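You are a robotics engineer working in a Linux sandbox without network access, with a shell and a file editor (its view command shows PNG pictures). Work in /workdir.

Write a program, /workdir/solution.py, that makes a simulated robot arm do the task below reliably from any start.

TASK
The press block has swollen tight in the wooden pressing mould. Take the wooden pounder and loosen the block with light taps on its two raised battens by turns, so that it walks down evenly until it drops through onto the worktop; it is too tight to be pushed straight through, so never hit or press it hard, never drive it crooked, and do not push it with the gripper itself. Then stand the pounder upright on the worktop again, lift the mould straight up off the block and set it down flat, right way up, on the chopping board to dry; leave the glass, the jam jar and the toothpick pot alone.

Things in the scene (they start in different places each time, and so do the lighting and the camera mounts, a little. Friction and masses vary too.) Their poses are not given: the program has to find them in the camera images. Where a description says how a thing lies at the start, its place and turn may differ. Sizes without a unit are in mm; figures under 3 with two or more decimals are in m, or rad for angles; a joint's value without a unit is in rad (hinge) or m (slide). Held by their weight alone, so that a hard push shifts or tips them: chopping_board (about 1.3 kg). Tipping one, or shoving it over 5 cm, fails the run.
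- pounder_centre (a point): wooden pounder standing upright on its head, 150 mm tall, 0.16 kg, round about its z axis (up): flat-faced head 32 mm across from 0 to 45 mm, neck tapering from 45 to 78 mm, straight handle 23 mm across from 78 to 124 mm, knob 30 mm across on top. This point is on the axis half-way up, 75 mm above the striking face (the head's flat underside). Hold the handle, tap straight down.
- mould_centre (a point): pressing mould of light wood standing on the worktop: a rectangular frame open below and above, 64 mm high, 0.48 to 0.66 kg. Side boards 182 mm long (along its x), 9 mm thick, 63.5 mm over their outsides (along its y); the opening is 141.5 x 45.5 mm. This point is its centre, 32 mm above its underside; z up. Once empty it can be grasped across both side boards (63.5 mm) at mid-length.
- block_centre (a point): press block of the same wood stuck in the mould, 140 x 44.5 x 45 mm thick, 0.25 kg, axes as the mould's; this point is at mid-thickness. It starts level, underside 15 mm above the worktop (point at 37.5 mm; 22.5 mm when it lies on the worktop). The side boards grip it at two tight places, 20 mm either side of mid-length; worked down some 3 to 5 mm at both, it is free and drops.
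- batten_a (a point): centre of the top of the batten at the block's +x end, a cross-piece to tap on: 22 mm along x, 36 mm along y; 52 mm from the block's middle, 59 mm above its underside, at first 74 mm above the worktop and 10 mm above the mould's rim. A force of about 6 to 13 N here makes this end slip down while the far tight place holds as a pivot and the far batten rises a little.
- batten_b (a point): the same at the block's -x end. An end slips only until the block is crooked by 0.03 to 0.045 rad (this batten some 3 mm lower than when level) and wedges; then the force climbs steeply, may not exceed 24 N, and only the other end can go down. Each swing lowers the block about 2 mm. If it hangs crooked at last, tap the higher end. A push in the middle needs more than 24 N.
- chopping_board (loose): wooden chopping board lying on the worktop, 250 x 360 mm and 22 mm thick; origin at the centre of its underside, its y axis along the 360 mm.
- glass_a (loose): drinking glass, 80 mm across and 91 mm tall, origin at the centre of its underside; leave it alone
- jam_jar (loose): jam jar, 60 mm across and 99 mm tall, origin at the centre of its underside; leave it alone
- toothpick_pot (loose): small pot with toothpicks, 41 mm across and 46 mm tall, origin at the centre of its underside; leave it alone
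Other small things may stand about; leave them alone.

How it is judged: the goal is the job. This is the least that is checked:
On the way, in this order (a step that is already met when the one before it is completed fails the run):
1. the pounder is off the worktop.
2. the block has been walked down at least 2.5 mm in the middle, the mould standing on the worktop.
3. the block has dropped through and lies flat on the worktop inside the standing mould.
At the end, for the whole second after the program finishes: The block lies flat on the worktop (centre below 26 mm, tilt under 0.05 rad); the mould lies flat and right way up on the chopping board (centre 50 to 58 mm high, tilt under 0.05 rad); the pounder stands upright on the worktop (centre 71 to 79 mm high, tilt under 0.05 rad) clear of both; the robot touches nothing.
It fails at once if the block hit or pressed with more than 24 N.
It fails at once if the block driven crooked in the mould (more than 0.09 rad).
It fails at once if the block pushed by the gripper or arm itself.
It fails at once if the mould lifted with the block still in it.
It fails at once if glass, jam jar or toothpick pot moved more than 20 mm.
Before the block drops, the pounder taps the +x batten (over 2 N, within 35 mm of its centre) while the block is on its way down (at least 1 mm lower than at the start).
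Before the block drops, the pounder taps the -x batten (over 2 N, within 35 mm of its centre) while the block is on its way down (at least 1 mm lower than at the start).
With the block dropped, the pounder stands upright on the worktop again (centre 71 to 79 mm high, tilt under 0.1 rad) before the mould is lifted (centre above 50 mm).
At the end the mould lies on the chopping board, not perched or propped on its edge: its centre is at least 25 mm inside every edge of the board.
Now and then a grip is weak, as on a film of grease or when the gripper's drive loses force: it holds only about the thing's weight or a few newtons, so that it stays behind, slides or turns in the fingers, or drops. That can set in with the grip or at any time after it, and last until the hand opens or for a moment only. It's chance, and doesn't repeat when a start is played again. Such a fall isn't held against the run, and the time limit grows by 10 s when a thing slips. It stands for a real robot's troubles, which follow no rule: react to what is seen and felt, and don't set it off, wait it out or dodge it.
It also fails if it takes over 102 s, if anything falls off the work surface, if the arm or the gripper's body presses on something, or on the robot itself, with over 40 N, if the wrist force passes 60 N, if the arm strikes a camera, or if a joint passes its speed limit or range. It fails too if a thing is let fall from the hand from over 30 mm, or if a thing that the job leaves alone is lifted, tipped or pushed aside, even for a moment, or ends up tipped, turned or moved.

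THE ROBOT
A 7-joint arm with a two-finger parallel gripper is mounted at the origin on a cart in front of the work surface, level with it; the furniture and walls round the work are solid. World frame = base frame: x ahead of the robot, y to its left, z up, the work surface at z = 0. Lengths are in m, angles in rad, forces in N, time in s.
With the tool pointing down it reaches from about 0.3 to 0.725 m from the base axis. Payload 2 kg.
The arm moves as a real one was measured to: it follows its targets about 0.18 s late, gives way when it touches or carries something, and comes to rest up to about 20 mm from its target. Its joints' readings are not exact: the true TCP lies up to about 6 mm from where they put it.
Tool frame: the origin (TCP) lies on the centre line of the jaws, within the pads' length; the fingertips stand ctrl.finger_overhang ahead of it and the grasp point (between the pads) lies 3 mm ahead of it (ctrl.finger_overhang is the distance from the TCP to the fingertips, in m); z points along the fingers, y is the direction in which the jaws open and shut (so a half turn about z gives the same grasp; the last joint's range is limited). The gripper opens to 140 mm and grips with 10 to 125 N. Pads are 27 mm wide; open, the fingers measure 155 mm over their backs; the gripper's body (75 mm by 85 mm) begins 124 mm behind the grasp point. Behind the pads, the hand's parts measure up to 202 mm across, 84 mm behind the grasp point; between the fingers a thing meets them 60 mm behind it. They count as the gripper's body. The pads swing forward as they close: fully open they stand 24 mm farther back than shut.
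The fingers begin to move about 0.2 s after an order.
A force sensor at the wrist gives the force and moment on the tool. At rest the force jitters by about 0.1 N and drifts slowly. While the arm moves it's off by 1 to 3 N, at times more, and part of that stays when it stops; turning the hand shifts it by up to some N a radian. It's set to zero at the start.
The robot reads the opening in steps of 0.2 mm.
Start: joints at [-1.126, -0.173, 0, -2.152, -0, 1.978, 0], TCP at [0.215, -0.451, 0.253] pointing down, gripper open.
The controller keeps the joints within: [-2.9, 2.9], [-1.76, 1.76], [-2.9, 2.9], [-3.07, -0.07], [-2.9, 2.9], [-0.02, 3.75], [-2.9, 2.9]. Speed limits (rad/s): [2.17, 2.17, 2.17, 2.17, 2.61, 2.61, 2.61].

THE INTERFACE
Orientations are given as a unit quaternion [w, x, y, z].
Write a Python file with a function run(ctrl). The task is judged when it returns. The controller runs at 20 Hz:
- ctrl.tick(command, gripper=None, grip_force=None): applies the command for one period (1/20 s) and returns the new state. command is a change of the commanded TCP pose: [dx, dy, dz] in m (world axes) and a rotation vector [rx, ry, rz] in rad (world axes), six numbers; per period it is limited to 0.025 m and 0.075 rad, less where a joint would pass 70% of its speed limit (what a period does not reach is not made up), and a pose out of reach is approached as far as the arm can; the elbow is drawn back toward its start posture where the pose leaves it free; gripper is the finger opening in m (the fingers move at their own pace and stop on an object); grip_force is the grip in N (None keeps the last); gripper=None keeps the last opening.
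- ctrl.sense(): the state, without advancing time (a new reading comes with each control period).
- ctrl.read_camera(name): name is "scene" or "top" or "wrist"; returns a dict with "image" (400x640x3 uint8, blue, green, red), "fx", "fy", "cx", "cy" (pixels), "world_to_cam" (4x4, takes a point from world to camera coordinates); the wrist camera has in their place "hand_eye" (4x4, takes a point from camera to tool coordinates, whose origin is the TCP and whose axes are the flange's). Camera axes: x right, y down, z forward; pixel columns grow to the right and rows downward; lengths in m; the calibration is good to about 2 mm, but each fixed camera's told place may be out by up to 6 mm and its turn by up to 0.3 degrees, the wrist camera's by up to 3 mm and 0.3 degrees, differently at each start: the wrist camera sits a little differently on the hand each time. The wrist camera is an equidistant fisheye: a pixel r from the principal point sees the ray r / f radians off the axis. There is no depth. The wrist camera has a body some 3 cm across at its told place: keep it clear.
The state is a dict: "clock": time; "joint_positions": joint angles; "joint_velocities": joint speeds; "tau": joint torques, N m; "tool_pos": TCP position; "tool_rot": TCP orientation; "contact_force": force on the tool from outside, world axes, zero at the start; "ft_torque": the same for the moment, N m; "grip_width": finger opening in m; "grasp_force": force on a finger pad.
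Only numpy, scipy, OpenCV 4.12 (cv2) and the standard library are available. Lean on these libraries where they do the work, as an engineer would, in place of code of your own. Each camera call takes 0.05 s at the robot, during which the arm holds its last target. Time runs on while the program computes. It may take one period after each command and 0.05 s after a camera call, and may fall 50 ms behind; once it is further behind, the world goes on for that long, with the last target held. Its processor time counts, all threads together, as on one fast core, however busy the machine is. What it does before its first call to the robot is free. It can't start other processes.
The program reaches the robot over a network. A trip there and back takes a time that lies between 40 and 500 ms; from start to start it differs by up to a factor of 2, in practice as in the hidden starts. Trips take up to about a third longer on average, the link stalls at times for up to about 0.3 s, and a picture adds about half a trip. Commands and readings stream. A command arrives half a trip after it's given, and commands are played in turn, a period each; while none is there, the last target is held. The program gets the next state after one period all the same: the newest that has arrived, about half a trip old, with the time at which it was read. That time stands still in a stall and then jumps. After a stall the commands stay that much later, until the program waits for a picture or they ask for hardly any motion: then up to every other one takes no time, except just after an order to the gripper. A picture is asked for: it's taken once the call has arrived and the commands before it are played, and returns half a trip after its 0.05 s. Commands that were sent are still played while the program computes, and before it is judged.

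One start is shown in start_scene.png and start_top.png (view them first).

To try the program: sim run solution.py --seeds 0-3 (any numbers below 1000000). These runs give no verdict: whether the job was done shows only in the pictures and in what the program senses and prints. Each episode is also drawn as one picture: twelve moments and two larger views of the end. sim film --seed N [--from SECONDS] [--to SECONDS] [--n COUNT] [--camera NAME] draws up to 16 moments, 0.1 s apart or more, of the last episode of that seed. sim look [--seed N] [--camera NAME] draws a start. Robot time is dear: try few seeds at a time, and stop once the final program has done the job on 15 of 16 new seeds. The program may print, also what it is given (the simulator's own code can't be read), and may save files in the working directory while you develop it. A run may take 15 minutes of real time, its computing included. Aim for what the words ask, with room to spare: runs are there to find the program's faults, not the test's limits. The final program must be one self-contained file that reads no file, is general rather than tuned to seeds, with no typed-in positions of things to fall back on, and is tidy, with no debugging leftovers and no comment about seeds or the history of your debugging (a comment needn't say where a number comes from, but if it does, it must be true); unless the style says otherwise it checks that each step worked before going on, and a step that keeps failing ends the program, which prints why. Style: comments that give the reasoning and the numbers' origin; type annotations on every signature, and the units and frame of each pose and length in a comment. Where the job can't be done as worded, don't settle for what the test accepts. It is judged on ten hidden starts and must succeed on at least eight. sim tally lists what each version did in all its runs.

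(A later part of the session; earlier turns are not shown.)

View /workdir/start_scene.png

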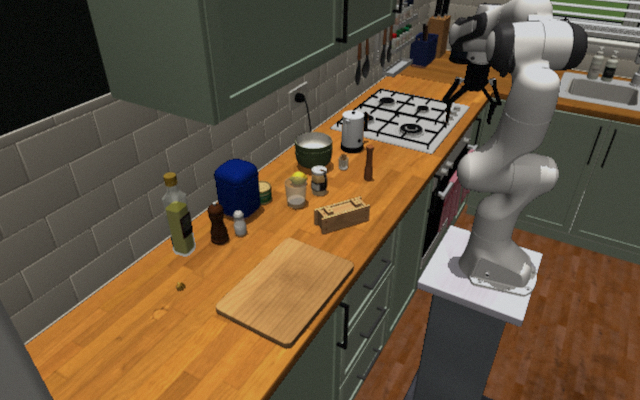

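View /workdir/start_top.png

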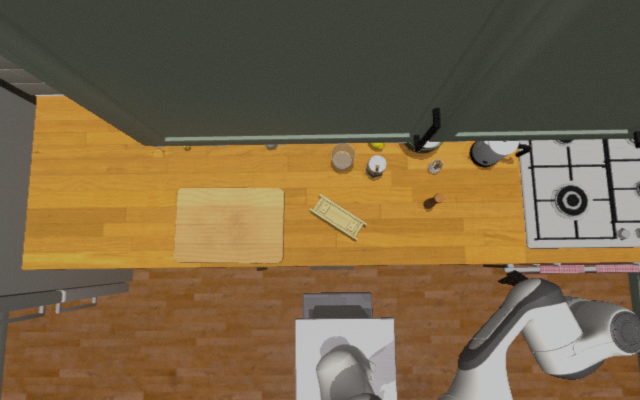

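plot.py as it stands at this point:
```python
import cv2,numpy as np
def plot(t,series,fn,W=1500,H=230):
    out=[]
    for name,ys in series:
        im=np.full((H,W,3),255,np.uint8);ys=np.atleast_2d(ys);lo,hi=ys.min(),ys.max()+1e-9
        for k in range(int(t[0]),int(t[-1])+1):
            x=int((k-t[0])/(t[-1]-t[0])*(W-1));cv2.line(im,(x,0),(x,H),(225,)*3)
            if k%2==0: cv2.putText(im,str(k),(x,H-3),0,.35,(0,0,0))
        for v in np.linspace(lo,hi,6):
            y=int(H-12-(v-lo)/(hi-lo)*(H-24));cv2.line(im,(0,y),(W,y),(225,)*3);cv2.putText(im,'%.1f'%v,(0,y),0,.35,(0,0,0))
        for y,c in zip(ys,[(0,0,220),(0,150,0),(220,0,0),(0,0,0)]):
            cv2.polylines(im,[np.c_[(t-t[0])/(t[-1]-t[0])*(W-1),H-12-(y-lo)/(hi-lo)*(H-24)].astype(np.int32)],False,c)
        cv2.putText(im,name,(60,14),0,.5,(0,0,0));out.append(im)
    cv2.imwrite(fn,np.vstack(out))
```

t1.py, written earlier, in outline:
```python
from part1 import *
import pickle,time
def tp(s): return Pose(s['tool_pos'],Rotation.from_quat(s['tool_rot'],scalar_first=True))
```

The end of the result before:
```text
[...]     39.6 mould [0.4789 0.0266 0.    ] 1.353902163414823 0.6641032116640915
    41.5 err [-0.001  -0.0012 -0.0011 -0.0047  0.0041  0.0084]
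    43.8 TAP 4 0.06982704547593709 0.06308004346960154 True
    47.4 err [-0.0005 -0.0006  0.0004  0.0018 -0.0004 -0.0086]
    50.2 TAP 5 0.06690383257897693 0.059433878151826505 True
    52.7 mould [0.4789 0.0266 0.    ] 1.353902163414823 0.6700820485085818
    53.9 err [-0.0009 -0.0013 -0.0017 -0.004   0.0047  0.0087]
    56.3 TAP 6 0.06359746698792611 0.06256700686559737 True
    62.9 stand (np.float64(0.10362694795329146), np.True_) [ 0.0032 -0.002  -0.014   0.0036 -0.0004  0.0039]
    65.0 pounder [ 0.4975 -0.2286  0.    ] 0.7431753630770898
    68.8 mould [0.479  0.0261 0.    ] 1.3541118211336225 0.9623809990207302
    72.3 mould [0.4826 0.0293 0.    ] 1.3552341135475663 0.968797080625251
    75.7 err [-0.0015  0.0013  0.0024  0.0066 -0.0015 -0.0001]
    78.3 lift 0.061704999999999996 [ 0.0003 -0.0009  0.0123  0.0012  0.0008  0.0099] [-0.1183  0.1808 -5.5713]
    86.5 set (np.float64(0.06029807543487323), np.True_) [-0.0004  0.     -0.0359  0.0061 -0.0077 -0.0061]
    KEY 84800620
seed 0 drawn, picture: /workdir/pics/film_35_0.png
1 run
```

```bash
cd /workdir; cat > pl.py <<'E'
import sys,cv2,numpy as np,pickle
from plot import plot
log,pics=pickle.load(open(f'd/r{sys.argv[1]}.pkl','rb'))
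a,b=map(float,sys.argv[2:4]);L=[s for s in log if a<=s['clock']<=b]
g=lambda k:np.array([s[k] for s in L])
P=g('tool_pos');F=g('contact_force');z0=P[:,2].min()
plot(g('clock'),[('cmd-pos',np.clip((g('cp')-P).T*1e3,-40,40)),('F',(F-F[0]).T),('z',np.clip(P[:,2]-z0,0,float(sys.argv[4]) if len(sys.argv)>4 else .03)*1e3+z0*1e3),('x',P[:,0]*1e3),('w',g('grip_width')*1e3),('gf',g('grasp_force'))],'p.png',H=200)
I=[c['image'] for n,c,s in pics if a<=s['clock']<=b][:12];I+=[pics[0][1]['image']*0]*(-len(I)%3)
if I:cv2.imwrite('m.png',np.vstack([np.hstack(I[i:i+3]) for i in range(0,len(I),3)]))
E
python3 pl.py 0 10 58
```

View /workdir/p.png

View /workdir/pics/film_35_0.png

View /workdir/m.png

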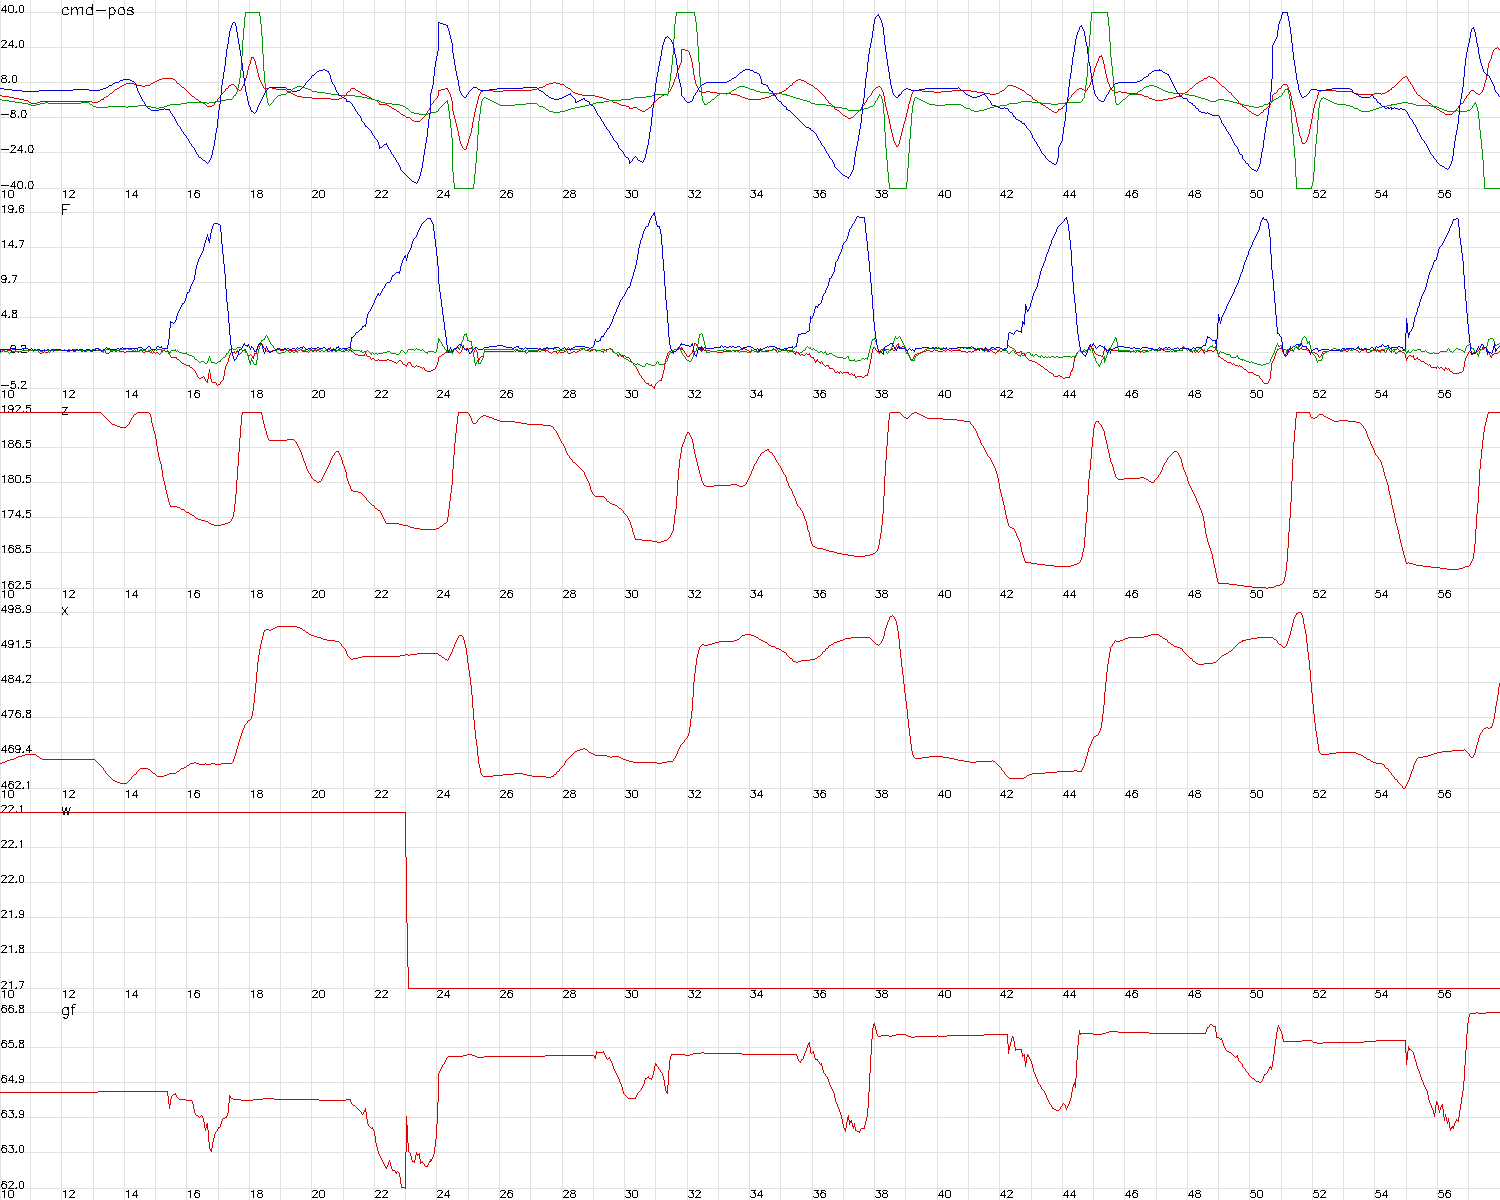

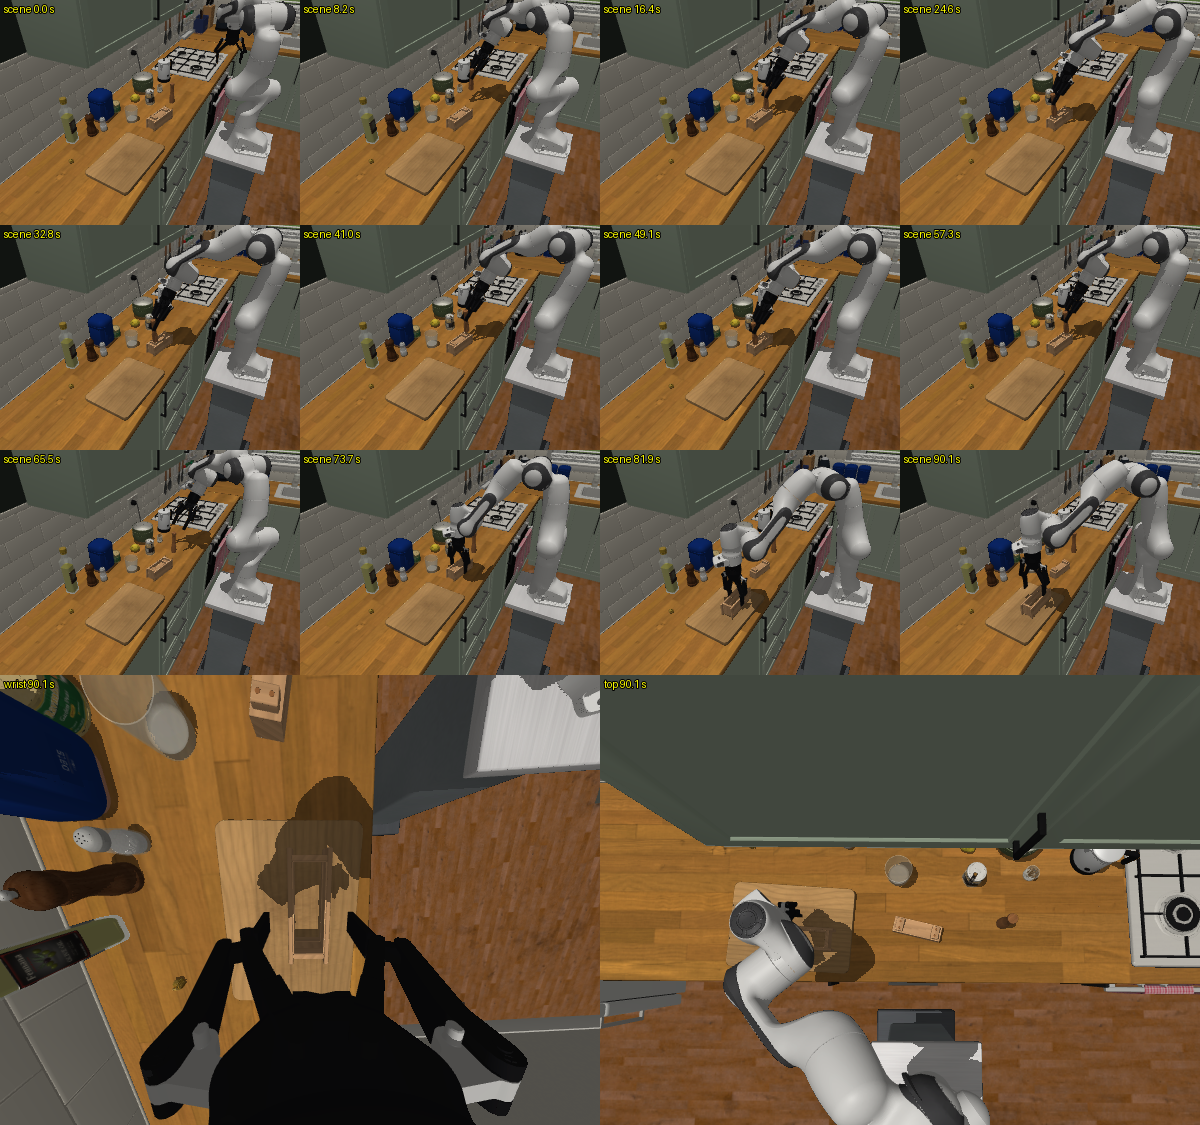

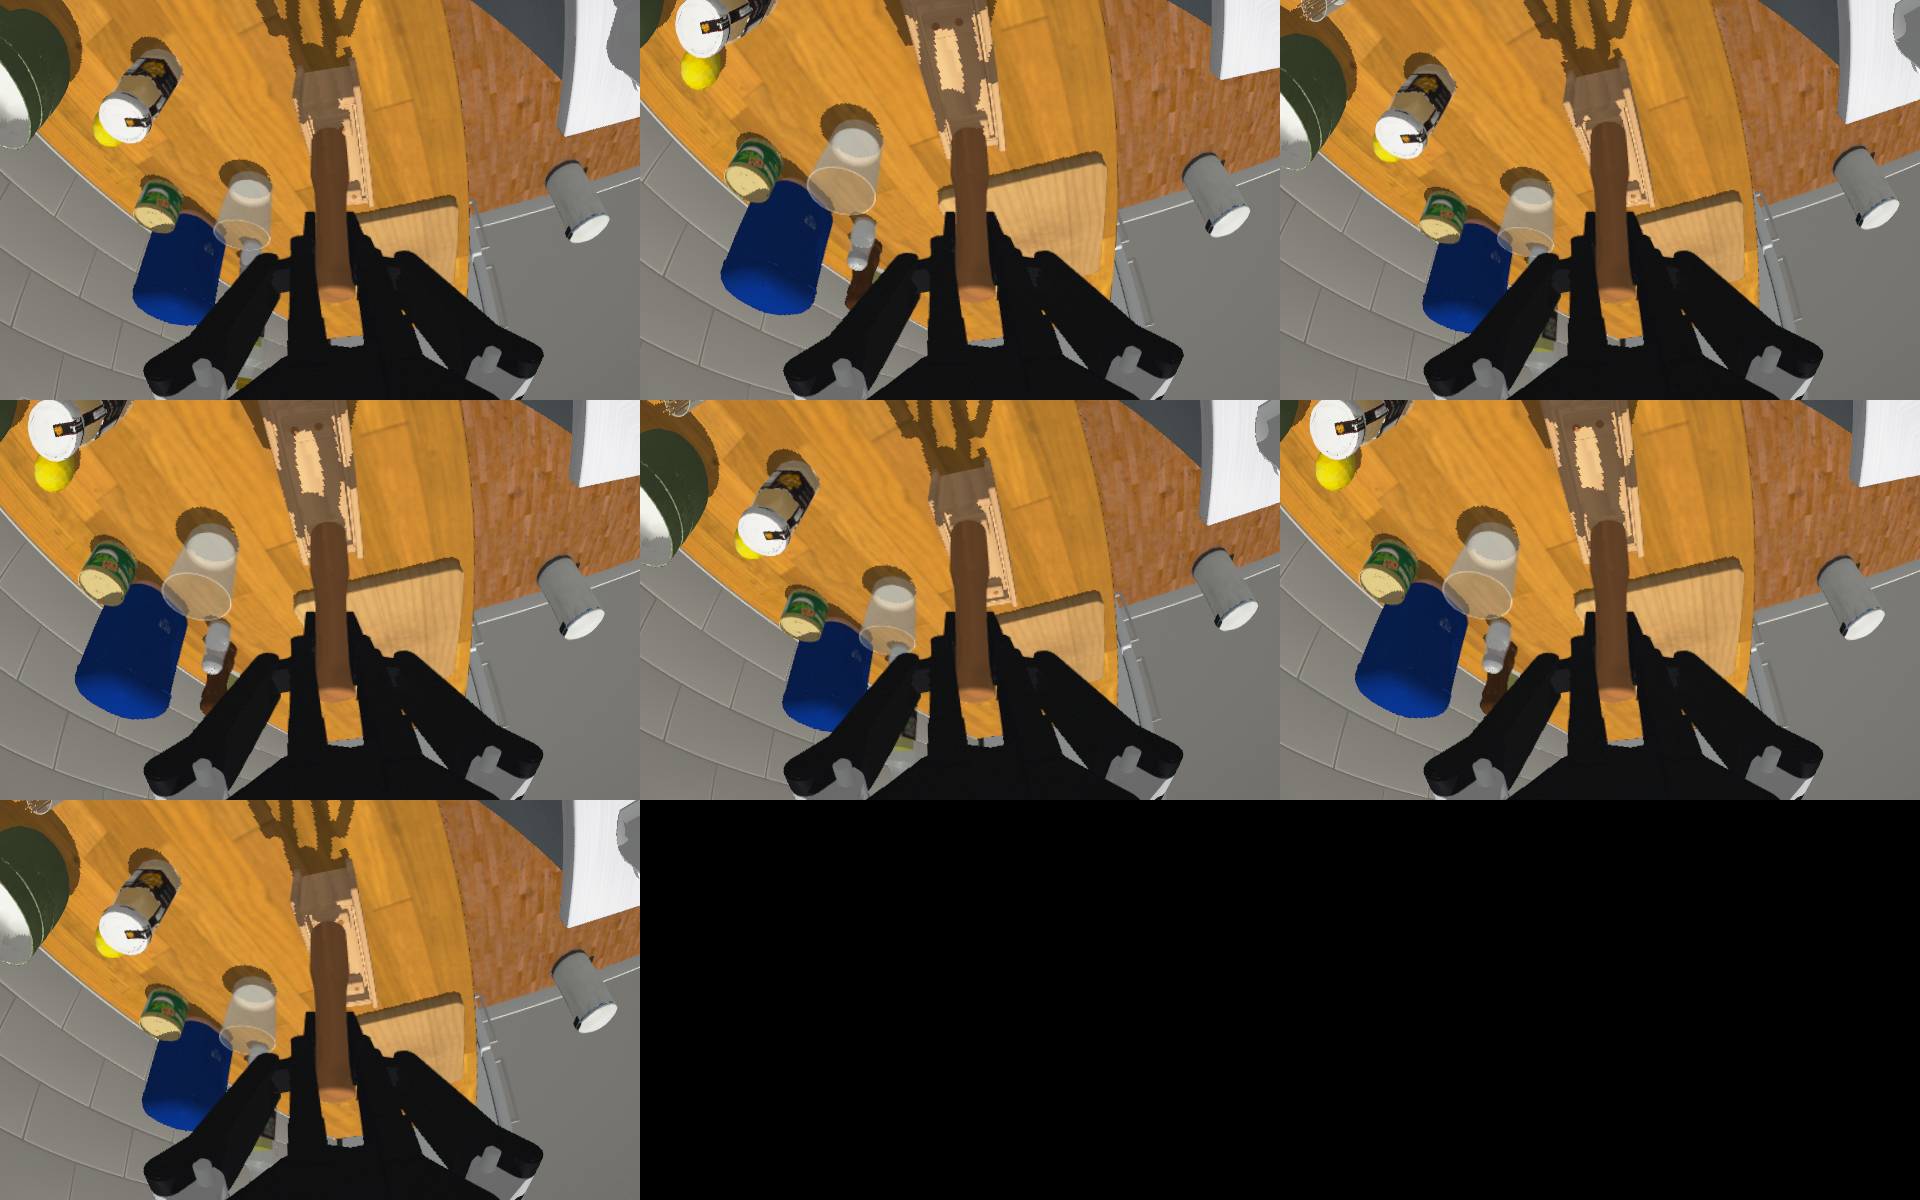

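```bash
cd /workdir; cat > fz.py <<'E'
import sys,cv2,numpy as np,pickle
log,pics=pickle.load(open(f'd/r{sys.argv[1]}.pkl','rb'))
g=lambda k:np.array([s[k] for s in log])
P=g('tool_pos');F=g('contact_force');t=g('clock')
ok=(P[:,2]>.15)&(P[:,2]<.21)&(g('grip_width')<.03);f=F[:,2]-np.median(F[ok,2])
from scipy.ndimage import label,binary_dilation
lab,n=label(binary_dilation(ok&(f>3.5),iterations=8));im=np.full((700,1400,3),255,np.uint8)
for z in range(158,184,2): cv2.line(im,((184-z)*52,0),((184-z)*52,700),(220,)*3);cv2.putText(im,str(z),((184-z)*52,695),0,.4,(0,0,0))
for v in range(0,22,2): cv2.line(im,(0,650-v*30),(1400,650-v*30),(220,)*3);cv2.putText(im,str(v),(0,650-v*30),0,.4,(0,0,0))
for k in range(1,n+1):
    i=np.where(lab==k)[0];i=i[:f[i].argmax()+1];pts=np.c_[(184-P[i,2]*1e3)*52,650-f[i]*30].astype(np.int32)
    c=[(0,0,220),(220,0,0)][k%2];cv2.polylines(im,[pts],False,c);[cv2.circle(im,tuple(map(int,p)),2,c) for p in pts];cv2.putText(im,str(k-1),tuple(map(int,pts[-1])),0,.7,c)
cv2.imwrite('p.png',im)
E
python3 fz.py 0; cat > t2.py <<'E'
from t1 import *
np.set_printoptions(precision=3,suppress=True)
log,pics=pickle.load(open('d/r0.pkl','rb'))
n,c,s=pics[3];T=tp(s);held=T.inv()*upright(.5038,-.2146)
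for n,c,s in pics[3:11]:
    T=tp(s);V=View(c,T);t=time.process_time()
    def place(p): return T*Pose(np.array([p[0],p[1],p[2]]),Rotation.from_rotvec([0,p[3],0]))*held
    def place2(p): return T*Pose(np.zeros(3),Rotation.from_rotvec([0,p[0],0]))*held*upright(0,0,p[1])
    pa=Patch(V,V.brown,(T*held).apply(UP*.075),.1)
    q,m=fit([pa],POUNDER,place2,[.05,.004]);h=T.inv()*q
    print(s['clock'],h.pos*1e3,(h.rot*held.rot.inv()).as_rotvec(),m,time.process_time()-t, 'tilt',q.axis)
E
python3 t2.py
```

View /workdir/p.png

```text
7.1167 [-58.477  -1.65   88.248] [0.    0.022 0.   ] 0.8683325259968127 0.1613631339999999 tilt [-0.009 -0.02   1.   ]
10.8333 [-57.971  -1.65   88.46 ] [-0.     0.027 -0.   ] 0.858974296214795 0.10872992600000009 tilt [-0.041 -0.03   0.999]
18.8833 [-58.273  -1.649  87.89 ] [-0.     0.021  0.   ] 0.8523255916120038 0.10093650900000006 tilt [-0.002 -0.008  1.   ]
26.0083 [-63.843  -1.65   84.335] [-0.    -0.041  0.   ] 0.863157959883929 0.11101682700000004 tilt [0.009 0.025 1.   ]
33.0167 [-63.718  -1.651  84.681] [ 0.    -0.038  0.   ] 0.8659940589902485 0.10758269699999978 tilt [0.025 0.042 0.999]
39.625 [-65.251  -1.651  83.471] [ 0.    -0.057  0.   ] 0.8662287515082511 0.11056472900000003 tilt [0.013 0.037 0.999]
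46.0917 [-65.318  -1.652  83.781] [ 0.    -0.055 -0.   ] 0.8645137697397229 0.11142844899999993 tilt [0.03  0.059 0.998]
52.6667 [-64.057  -1.649  83.92 ] [ 0.    -0.045  0.   ] 0.8593030818008537 0.10592959499999965 tilt [0.004 0.029 1.   ]
```

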